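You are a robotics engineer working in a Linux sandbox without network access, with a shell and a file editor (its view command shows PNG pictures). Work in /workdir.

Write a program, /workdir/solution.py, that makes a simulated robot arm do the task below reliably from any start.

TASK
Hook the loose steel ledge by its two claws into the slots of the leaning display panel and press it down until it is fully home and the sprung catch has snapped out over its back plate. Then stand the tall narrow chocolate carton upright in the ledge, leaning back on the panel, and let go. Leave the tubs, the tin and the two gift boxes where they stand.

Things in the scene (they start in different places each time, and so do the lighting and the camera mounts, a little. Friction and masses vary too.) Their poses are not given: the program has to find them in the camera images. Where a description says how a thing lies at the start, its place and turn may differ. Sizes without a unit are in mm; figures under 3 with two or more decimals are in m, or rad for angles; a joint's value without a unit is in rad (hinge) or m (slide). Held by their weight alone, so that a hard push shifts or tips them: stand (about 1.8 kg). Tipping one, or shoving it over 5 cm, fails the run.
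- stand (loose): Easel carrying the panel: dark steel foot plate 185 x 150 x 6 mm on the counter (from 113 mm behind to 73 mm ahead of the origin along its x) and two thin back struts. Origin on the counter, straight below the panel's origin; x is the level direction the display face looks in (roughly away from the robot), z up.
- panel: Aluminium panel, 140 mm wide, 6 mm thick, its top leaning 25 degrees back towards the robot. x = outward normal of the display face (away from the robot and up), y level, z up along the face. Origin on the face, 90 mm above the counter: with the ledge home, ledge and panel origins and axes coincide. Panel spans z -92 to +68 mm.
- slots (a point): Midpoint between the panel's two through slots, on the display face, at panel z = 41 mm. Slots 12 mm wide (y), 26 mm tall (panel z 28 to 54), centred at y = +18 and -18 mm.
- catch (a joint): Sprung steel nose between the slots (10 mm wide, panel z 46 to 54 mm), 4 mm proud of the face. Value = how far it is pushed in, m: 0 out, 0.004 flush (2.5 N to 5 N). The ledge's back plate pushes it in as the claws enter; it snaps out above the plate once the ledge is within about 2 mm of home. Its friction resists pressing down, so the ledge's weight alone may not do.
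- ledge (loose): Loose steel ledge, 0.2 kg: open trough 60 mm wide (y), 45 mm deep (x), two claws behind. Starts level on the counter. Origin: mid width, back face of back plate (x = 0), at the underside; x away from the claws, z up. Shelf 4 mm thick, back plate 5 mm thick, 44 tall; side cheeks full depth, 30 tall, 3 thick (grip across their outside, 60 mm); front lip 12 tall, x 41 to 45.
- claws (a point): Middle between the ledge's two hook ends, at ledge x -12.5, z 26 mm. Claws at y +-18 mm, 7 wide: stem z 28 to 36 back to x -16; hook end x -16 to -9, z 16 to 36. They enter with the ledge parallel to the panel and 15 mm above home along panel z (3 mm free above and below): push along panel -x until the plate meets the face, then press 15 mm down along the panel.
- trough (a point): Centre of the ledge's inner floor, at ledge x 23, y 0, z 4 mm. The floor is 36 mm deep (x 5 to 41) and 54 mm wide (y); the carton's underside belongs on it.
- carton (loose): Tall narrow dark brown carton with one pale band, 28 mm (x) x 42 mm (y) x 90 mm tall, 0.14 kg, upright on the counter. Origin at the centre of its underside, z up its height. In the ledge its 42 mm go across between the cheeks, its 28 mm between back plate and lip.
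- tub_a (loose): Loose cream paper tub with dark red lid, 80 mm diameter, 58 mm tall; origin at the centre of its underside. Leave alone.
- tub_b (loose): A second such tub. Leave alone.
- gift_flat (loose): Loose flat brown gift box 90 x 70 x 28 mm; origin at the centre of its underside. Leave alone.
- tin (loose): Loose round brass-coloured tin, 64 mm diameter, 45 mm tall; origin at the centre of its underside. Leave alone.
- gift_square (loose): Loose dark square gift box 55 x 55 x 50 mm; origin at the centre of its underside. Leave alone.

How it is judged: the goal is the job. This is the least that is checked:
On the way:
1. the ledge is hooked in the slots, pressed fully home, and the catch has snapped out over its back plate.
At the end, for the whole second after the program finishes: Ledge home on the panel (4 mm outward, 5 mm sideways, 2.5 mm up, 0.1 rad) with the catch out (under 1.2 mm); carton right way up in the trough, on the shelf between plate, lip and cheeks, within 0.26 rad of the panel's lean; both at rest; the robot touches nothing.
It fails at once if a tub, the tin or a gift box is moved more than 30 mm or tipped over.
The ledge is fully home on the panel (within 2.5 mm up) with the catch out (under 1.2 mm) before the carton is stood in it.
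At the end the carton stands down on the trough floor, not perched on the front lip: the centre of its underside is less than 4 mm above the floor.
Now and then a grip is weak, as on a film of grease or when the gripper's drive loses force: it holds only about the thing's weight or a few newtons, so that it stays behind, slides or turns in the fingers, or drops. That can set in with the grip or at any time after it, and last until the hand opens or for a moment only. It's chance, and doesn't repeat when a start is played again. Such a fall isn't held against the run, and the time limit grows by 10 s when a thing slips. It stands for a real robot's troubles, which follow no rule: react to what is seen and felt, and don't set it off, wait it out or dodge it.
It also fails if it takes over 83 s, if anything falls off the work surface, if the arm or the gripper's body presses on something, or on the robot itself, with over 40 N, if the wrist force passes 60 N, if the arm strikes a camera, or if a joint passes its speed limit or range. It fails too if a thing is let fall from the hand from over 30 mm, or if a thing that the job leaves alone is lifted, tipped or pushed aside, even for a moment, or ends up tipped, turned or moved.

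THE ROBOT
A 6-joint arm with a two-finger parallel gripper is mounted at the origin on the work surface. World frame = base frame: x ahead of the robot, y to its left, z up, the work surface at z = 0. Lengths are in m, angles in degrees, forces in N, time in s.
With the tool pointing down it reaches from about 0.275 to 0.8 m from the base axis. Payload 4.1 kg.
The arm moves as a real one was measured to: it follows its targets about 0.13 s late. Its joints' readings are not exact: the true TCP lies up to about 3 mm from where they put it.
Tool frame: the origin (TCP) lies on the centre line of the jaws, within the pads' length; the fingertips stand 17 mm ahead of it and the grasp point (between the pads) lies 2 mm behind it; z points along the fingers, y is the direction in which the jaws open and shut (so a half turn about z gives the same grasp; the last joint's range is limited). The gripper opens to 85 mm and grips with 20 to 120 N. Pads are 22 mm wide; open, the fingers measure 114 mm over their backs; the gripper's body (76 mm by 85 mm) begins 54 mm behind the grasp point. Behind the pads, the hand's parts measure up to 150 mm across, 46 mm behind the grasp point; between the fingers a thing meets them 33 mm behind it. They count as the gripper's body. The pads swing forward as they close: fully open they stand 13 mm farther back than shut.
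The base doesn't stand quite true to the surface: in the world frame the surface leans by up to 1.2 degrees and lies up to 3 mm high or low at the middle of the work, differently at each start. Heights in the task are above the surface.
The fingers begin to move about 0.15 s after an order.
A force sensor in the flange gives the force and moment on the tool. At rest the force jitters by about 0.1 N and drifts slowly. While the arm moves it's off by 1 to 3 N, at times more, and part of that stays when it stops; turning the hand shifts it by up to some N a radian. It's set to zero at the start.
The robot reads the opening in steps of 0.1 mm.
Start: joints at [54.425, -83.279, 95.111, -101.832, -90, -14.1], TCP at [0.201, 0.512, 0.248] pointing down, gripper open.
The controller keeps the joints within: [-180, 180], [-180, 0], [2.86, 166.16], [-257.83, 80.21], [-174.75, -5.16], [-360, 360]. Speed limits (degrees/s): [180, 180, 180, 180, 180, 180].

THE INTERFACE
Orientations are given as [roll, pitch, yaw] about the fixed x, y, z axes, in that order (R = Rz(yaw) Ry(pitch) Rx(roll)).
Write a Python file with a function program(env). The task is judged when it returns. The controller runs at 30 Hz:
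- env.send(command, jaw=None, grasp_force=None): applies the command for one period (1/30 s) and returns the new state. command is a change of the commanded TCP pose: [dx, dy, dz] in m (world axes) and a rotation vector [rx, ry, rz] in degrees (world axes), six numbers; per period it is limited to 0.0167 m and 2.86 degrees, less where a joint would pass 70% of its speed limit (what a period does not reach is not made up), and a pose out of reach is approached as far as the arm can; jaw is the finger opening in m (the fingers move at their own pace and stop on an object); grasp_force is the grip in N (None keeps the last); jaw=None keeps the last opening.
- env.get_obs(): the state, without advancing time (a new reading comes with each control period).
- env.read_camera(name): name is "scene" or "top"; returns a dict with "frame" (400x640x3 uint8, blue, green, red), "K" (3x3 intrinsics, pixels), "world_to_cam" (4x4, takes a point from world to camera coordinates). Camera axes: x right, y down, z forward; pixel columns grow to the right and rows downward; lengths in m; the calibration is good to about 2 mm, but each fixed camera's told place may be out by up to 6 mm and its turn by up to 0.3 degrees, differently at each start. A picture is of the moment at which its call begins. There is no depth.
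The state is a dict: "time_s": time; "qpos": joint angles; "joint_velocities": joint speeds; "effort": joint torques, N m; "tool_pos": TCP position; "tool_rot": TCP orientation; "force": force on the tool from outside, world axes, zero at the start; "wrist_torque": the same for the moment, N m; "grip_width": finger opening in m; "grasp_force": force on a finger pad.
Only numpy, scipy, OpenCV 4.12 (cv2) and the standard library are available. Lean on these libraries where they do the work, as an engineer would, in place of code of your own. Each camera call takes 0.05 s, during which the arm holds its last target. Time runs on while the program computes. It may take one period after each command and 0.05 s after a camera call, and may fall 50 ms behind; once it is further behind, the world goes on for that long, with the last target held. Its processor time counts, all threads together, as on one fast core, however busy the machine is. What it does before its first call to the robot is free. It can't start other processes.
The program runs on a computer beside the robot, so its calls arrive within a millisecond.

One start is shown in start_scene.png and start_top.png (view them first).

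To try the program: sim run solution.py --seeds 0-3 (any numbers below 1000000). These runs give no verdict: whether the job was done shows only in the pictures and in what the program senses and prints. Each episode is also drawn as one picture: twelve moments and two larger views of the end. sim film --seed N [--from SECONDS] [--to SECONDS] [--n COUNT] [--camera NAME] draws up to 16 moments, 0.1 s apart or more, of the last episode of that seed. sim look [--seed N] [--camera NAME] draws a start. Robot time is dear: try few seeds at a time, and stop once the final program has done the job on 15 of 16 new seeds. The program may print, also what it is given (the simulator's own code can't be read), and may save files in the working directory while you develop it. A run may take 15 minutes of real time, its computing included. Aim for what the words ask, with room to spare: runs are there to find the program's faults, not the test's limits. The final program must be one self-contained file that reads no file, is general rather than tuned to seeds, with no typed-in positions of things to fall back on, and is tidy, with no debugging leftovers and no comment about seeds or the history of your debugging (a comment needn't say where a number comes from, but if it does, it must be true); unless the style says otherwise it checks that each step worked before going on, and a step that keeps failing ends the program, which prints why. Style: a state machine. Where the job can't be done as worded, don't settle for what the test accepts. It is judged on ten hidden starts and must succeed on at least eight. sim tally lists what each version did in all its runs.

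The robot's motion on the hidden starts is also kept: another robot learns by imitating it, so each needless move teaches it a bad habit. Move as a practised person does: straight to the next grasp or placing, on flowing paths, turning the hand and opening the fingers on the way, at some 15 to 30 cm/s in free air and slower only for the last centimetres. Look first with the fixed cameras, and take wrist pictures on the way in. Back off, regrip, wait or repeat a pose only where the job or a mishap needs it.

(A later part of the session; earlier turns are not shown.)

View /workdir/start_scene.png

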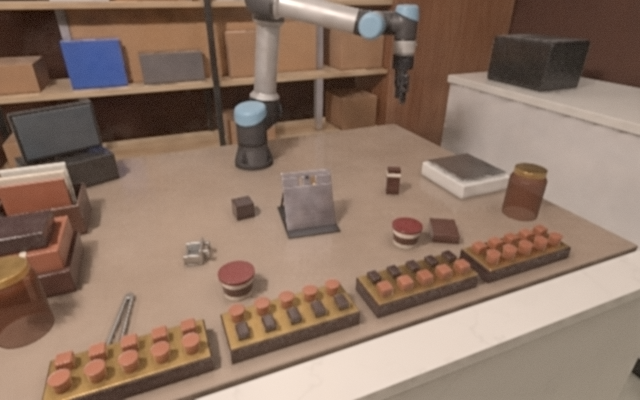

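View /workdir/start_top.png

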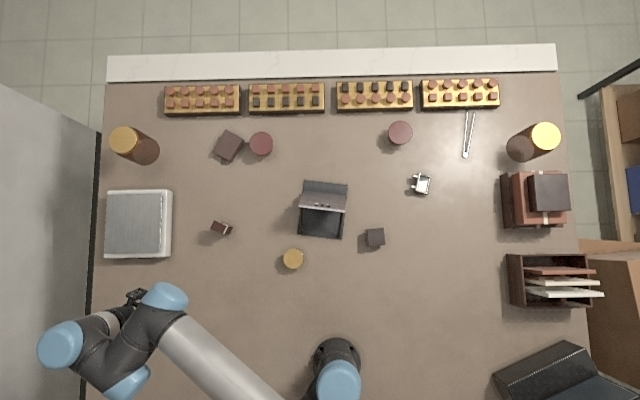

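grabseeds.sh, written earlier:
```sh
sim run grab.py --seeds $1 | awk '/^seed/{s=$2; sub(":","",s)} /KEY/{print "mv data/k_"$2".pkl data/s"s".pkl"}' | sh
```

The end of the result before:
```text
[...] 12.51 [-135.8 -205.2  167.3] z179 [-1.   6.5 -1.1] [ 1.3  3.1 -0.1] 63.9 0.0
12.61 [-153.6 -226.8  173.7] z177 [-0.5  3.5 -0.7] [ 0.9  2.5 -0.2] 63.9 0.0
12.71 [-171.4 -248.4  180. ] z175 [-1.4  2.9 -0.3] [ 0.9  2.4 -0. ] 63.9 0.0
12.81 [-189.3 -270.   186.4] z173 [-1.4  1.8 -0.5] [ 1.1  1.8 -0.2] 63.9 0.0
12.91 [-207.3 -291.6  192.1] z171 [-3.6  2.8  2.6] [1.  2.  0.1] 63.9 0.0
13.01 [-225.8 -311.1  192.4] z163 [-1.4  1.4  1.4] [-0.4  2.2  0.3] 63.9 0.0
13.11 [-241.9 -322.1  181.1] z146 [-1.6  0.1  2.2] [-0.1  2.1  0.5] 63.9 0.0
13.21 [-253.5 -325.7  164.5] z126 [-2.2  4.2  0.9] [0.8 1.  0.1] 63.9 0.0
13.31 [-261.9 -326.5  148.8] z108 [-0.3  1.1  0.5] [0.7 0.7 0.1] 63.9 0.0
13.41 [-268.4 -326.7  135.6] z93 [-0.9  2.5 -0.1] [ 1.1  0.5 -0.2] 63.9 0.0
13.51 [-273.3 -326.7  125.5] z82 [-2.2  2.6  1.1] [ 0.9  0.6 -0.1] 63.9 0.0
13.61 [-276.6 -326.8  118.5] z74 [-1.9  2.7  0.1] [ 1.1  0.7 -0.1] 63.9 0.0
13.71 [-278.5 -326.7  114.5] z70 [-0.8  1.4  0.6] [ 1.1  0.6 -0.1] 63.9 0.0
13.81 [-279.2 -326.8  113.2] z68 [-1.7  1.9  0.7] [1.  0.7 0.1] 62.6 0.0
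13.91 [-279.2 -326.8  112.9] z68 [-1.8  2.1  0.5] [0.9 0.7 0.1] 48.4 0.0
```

```bash
cd /workdir; F=' s  (survey|reach|take|carry|look|enter|press|release_ledge|stand_carton) |printed'; sim run solution.py --seeds 104-109 | tee v1.txt | grep -vE "$F"
```

```text
seed 104: ran (21.25 s, 0.57 s of it while the program computed)
  peaks (forces smoothed over 0.04 s; joint_speed as a share of its limit): {'wrist_N': 15.95, 'joint_speed': 0.38}
    the grip has gone weak
     19.9 s  check_carton (carton)
    Done: the ledge is home and the carton stands in it.
seed 105: ran (22.62 s, 0.51 s of it while the program computed)
  peaks (forces smoothed over 0.04 s; joint_speed as a share of its limit): {'wrist_N': 19.16, 'joint_speed': 0.44}
     21.3 s  check_carton (carton)
    Done: the ledge is home and the carton stands in it.
seed 106: ran (20.12 s, 0.57 s of it while the program computed)
  peaks (forces smoothed over 0.04 s; joint_speed as a share of its limit): {'wrist_N': 17.28, 'joint_speed': 0.53}
     18.8 s  check_carton (carton)
    Done: the ledge is home and the carton stands in it.
seed 107: ran (22.42 s, 0.57 s of it while the program computed)
  peaks (forces smoothed over 0.04 s; joint_speed as a share of its limit): {'wrist_N': 14.47, 'joint_speed': 0.36}
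     21.1 s  check_carton (carton)
    Done: the ledge is home and the carton stands in it.
seed 108: ran (23.22 s, 0.57 s of it while the program computed)
  peaks (forces smoothed over 0.04 s; joint_speed as a share of its limit): {'wrist_N': 16.15, 'joint_speed': 0.37}
     21.8 s  check_carton (carton)
    Done: the ledge is home and the carton stands in it.
seed 109: ran (19.83 s, 0.55 s of it while the program computed)
  peaks (forces smoothed over 0.04 s; joint_speed as a share of its limit): {'wrist_N': 16.49, 'joint_speed': 0.48}
     18.5 s  check_carton (carton)
    Done: the ledge is home and the carton stands in it.
seed 104 drawn, picture: /workdir/pics/film_136_104.png
seed 105 drawn, picture: /workdir/pics/film_136_105.png
seed 106 drawn, picture: /workdir/pics/film_136_106.png
seed 107 drawn, picture: /workdir/pics/film_136_107.png
seed 108 drawn, picture: /workdir/pics/film_136_108.png
seed 109 drawn, picture: /workdir/pics/film_136_109.png
6 run
```

```bash
cd /workdir; F=' s  (survey|reach|take|carry|look|enter|press|release_ledge|stand_carton) |printed'; sim run solution.py --seeds 110-115 | tee v2.txt | grep -vE "$F"; cat > ends.py <<'E'
import cv2,glob,numpy as np
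o=[]
for s in range(100,116):
    f=sorted(g for g in glob.glob(f'pics/film_*_{s}.png') if 'film_130' not in g)[-1];im=cv2.imread(f)
    c=im[820:1040,800:1040];c=cv2.resize(c,None,fx=2,fy=2,interpolation=cv2.INTER_CUBIC);cv2.putText(c,str(s),(5,25),0,.9,(0,255,255),2);o.append(c)
cv2.imwrite('T.png',np.vstack([np.hstack(o[i:i+4]) for i in range(0,16,4)]))
E
python3 ends.py
```

View /workdir/T.png

```text
seed 110: ran (20.38 s, 0.7 s of it while the program computed)
  peaks (forces smoothed over 0.04 s; joint_speed as a share of its limit): {'wrist_N': 17.74, 'joint_speed': 0.53}
     19.0 s  check_carton (carton)
    Done: the ledge is home and the carton stands in it.
seed 111: ran (44.29 s, 0.72 s of it while the program computed)
  peaks (forces smoothed over 0.04 s; joint_speed as a share of its limit): {'wrist_N': 15.67, 'joint_speed': 0.46}
    the claws have not gone in
     16.9 s  back_out (ledge)
    the ledge needs a fresh grip
     19.0 s  take_back (ledge)
     21.4 s  set_down (ledge)
     24.3 s  glance (ledge)
    the grip has gone weak
     42.9 s  check_carton (carton)
    Done: the ledge is home and the carton stands in it.
seed 112: ran (21.59 s, 0.54 s of it while the program computed)
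  peaks (forces smoothed over 0.04 s; joint_speed as a share of its limit): {'wrist_N': 18.04, 'joint_speed': 0.43}
     20.2 s  check_carton (carton)
    Done: the ledge is home and the carton stands in it.
seed 113: ran (22.47 s, 0.58 s of it while the program computed)
  peaks (forces smoothed over 0.04 s; joint_speed as a share of its limit): {'wrist_N': 18.18, 'joint_speed': 0.4}
     21.1 s  check_carton (carton)
    Done: the ledge is home and the carton stands in it.
seed 114: ran (19.87 s, 0.42 s of it while the program computed)
  peaks (forces smoothed over 0.04 s; joint_speed as a share of its limit): {'wrist_N': 20.92, 'joint_speed': 0.34}
     18.5 s  check_carton (carton)
    Done: the ledge is home and the carton stands in it.
seed 115: ran (72.33 s, 4.33 s of it while the program computed)
  peaks (forces smoothed over 0.04 s; joint_speed as a share of its limit): {'wrist_N': 17.15, 'joint_speed': 0.24}
    no firm grip
     16.0 s  let_be (carton)
     17.2 s  glance (carton)
     17.2 s  search (carton)
    no firm grip
     24.4 s  let_be (carton)
     25.6 s  glance (carton)
     25.6 s  search (carton)
    no firm grip
     32.8 s  let_be (carton)
     34.0 s  glance (carton)
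     34.0 s  search (carton)
    no firm grip
     41.2 s  let_be (carton)
     42.5 s  glance (carton)
     42.5 s  search (carton)
    no firm grip
     49.8 s  let_be (carton)
     51.0 s  glance (carton)
     51.0 s  search (carton)
    no firm grip
     58.2 s  let_be (carton)
     59.5 s  glance (carton)
     59.5 s  search (carton)
    no firm grip
     66.7 s  let_be (carton)
     67.9 s  glance (carton)
     67.9 s  search (carton)
    Stopped: step reach (carton) keeps failing.
seed 110 drawn, picture: /workdir/pics/film_142_110.png
seed 111 drawn, picture: /workdir/pics/film_142_111.png
seed 112 drawn, picture: /workdir/pics/film_142_112.png
seed 113 drawn, picture: /workdir/pics/film_142_113.png
seed 114 drawn, picture: /workdir/pics/film_142_114.png
seed 115 drawn, picture: /workdir/pics/film_142_115.png
6 run
```

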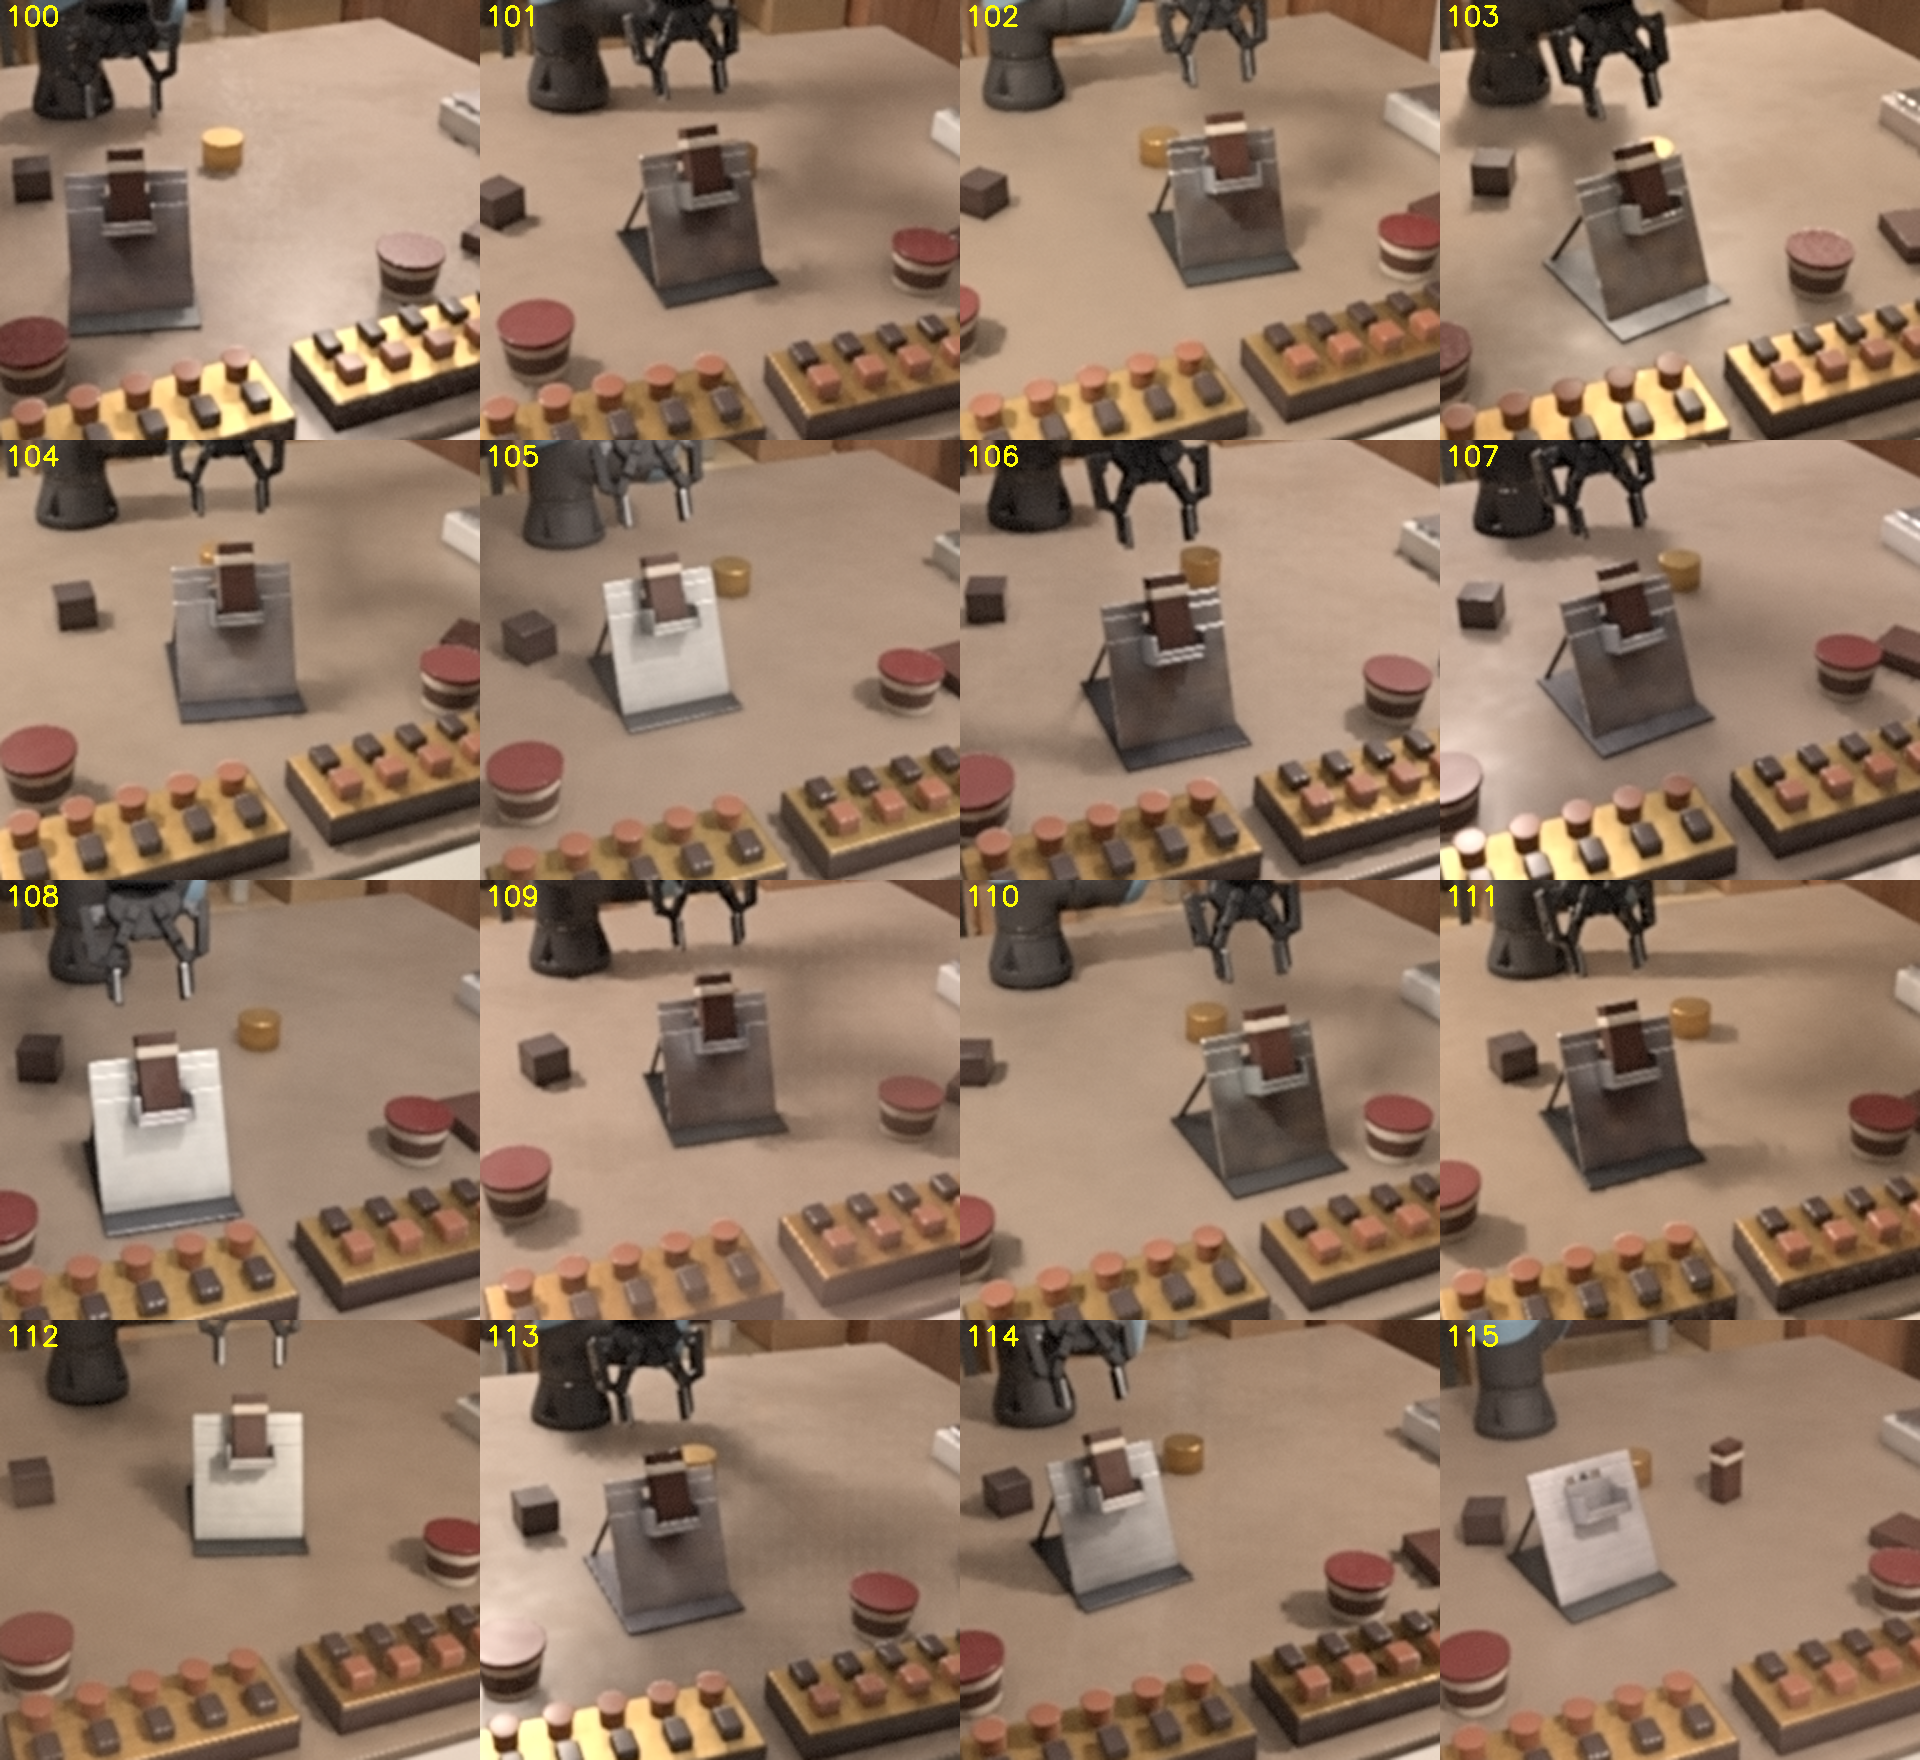

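View /workdir/pics/film_142_115.png

```bash
cd /workdir; cat grabseeds.sh grab.py; grep -A32 "^seed 111" v2.txt; grep -A16 "^seed 104" v1.txt; sim tally | tail -8
```

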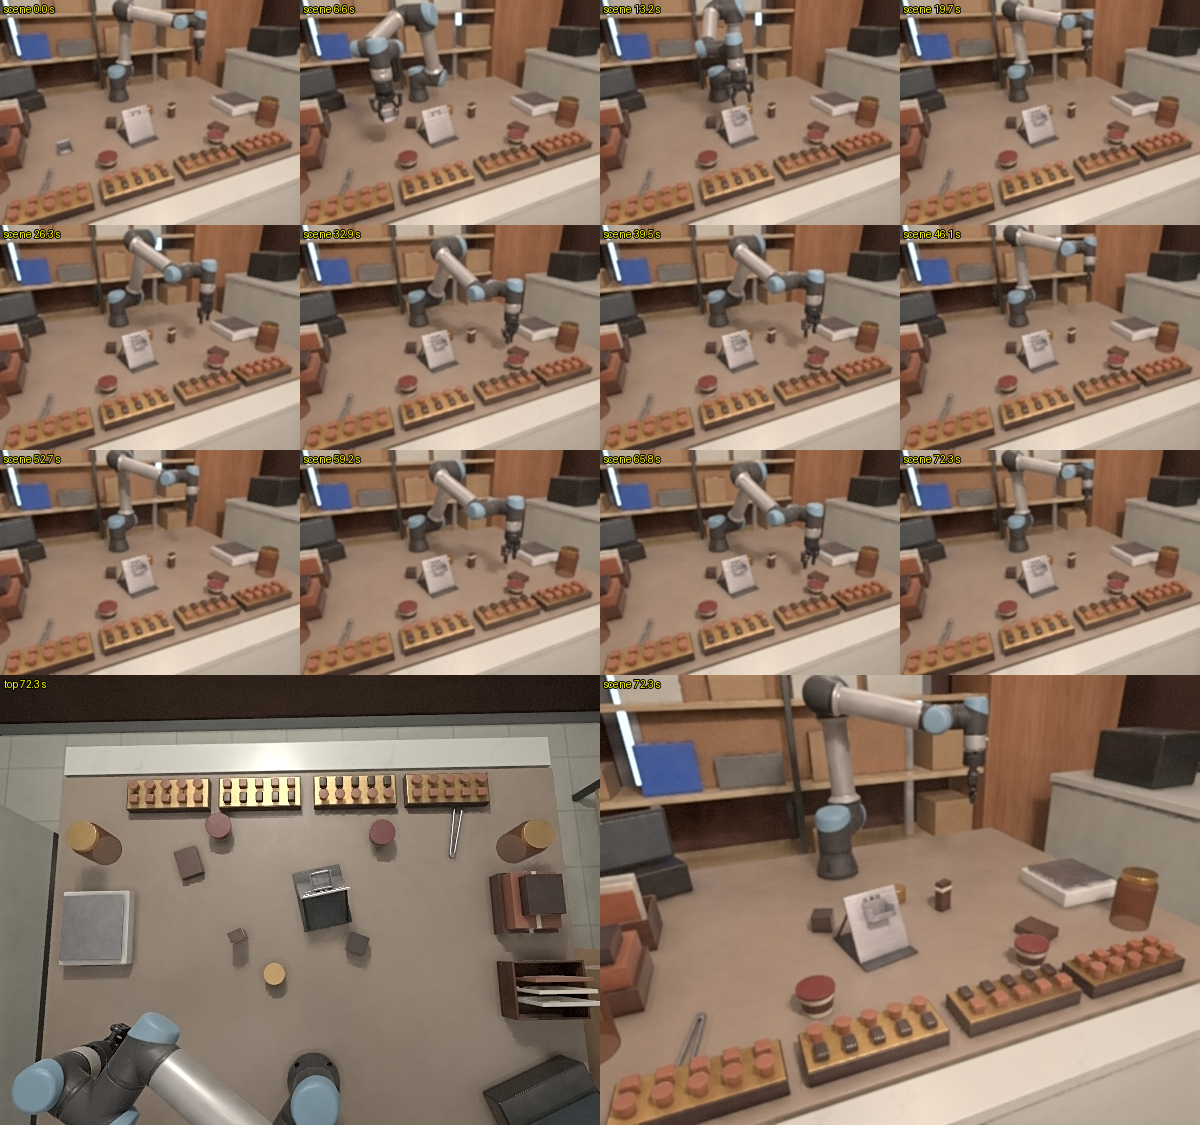

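```text
sim run grab.py --seeds $1 | awk '/^seed/{s=$2; sub(":","",s)} /KEY/{print "mv data/k_"$2".pkl data/s"s".pkl"}' | sh
import numpy as np, pickle
def program(env):
    d={}
    for n in ('scene','top'):
        d[n]=[env.read_camera(n) for _ in range(2)]
    key='%.6f'%d['top'][0]['world_to_cam'][0,3]
    pickle.dump(d,open('data/k_%s.pkl'%key,'wb'))
    print('KEY',key)
seed 111: ran (44.29 s, 0.72 s of it while the program computed)
  peaks (forces smoothed over 0.04 s; joint_speed as a share of its limit): {'wrist_N': 15.67, 'joint_speed': 0.46}
  printed:
      0.0 s  survey (ledge)
      0.1 s  reach (ledge)
      3.2 s  take (ledge)
      3.6 s  carry (ledge)
      6.0 s  look (ledge)
      6.1 s  enter (ledge)
    the claws have not gone in
     16.9 s  back_out (ledge)
     18.8 s  look (ledge)
    the ledge needs a fresh grip
     19.0 s  take_back (ledge)
     21.4 s  set_down (ledge)
     24.3 s  glance (ledge)
     24.3 s  reach (ledge)
     25.5 s  take (ledge)
     25.9 s  carry (ledge)
     28.3 s  look (ledge)
     28.4 s  enter (ledge)
     31.9 s  press (ledge)
     32.9 s  release_ledge (ledge)
     33.3 s  reach (carton)
     35.4 s  take (carton)
     35.8 s  carry (carton)
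    the grip has gone weak
     36.4 s  take (carton)
     36.8 s  carry (carton)
     38.7 s  look (carton)
     38.9 s  stand_carton (carton)
     42.9 s  check_carton (carton)
    Done: the ledge is home and the carton stands in it.
--
seed 111 drawn, picture: /workdir/pics/film_142_111.png
seed 112 drawn, picture: /workdir/pics/film_142_112.png
seed 113 drawn, picture: /workdir/pics/film_142_113.png
seed 114 drawn, picture: /workdir/pics/film_142_114.png
seed 115 drawn, picture: /workdir/pics/film_142_115.png
6 run
seed 104: ran (21.25 s, 0.57 s of it while the program computed)
  peaks (forces smoothed over 0.04 s; joint_speed as a share of its limit): {'wrist_N': 15.95, 'joint_speed': 0.38}
  printed:
      0.0 s  survey (ledge)
      0.1 s  reach (ledge)
      2.7 s  take (ledge)
      3.1 s  carry (ledge)
    the grip has gone weak
      3.9 s  take (ledge)
      4.3 s  carry (ledge)
      6.4 s  look (ledge)
      6.6 s  enter (ledge)
      9.8 s  press (ledge)
     10.8 s  release_ledge (ledge)
     11.2 s  reach (carton)
     13.5 s  take (carton)
     13.9 s  carry (carton)
--
seed 104 drawn, picture: /workdir/pics/film_136_104.png
seed 105 drawn, picture: /workdir/pics/film_136_105.png
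seed 106 drawn, picture: /workdir/pics/film_136_106.png
seed 107 drawn, picture: /workdir/pics/film_136_107.png
seed 108 drawn, picture: /workdir/pics/film_136_108.png
seed 109 drawn, picture: /workdir/pics/film_136_109.png
6 run
version 10, dev.py: 2 runs, on seeds 10-11; peak wrist force 20 N, highest fall 0 mm, largest shift of a thing to be left alone 0 mm
version 11, dev.py: 5 runs, on seeds 1,8-9,12,14; peak wrist force 84 N, highest fall 100 mm, largest shift of a thing to be left alone 6 mm
version 12, dev.py: 4 runs, on seeds 4,8,13-14; peak wrist force 22 N, highest fall 82 mm, largest shift of a thing to be left alone 0 mm
version 13, dev.py: 4 runs, on seeds 1,4,12-13; peak wrist force 33 N, highest fall 67 mm, largest shift of a thing to be left alone 0 mm
version 14, dev.py: 4 runs, on seeds 4,13,44,60; peak wrist force 60 N, highest fall 98 mm, largest shift of a thing to be left alone 0 mm
version 15, dev.py: 4 runs, on seeds 4,44,47,60; peak wrist force 28 N, highest fall 96 mm, largest shift of a thing to be left alone 0 mm
version 16, solution.py as it stands: 16 runs, on seeds 100-115; peak wrist force 21 N, highest fall 0 mm, largest shift of a thing to be left alone 0 mm
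version 17, dev.py: 1 runs, on seeds 103; peak wrist force 13 N, highest fall 0 mm, largest shift of a thing to be left alone 0 mm
```

```bash
cd /workdir; grep -niE 'seed|debug|open\(["'"'"']|pickle|REC\b|print\(f?"  ' solution.py; grep -nE '^(import|from) ' solution.py; python3 -m py_compile solution.py && echo compiles; sim tally | grep solution.py
```

```text
6:import copy
7:from collections import Counter, namedtuple
9:import cv2
10:import numpy as np
11:from numpy.lib.stride_tricks import sliding_window_view
12:from scipy import ndimage
13:from scipy.spatial import KDTree
14:from scipy.spatial.transform import Rotation
compiles
version 16, solution.py as it stands: 16 runs, on seeds 100-115; peak wrist force 21 N, highest fall 0 mm, largest shift of a thing to be left alone 0 mm
```

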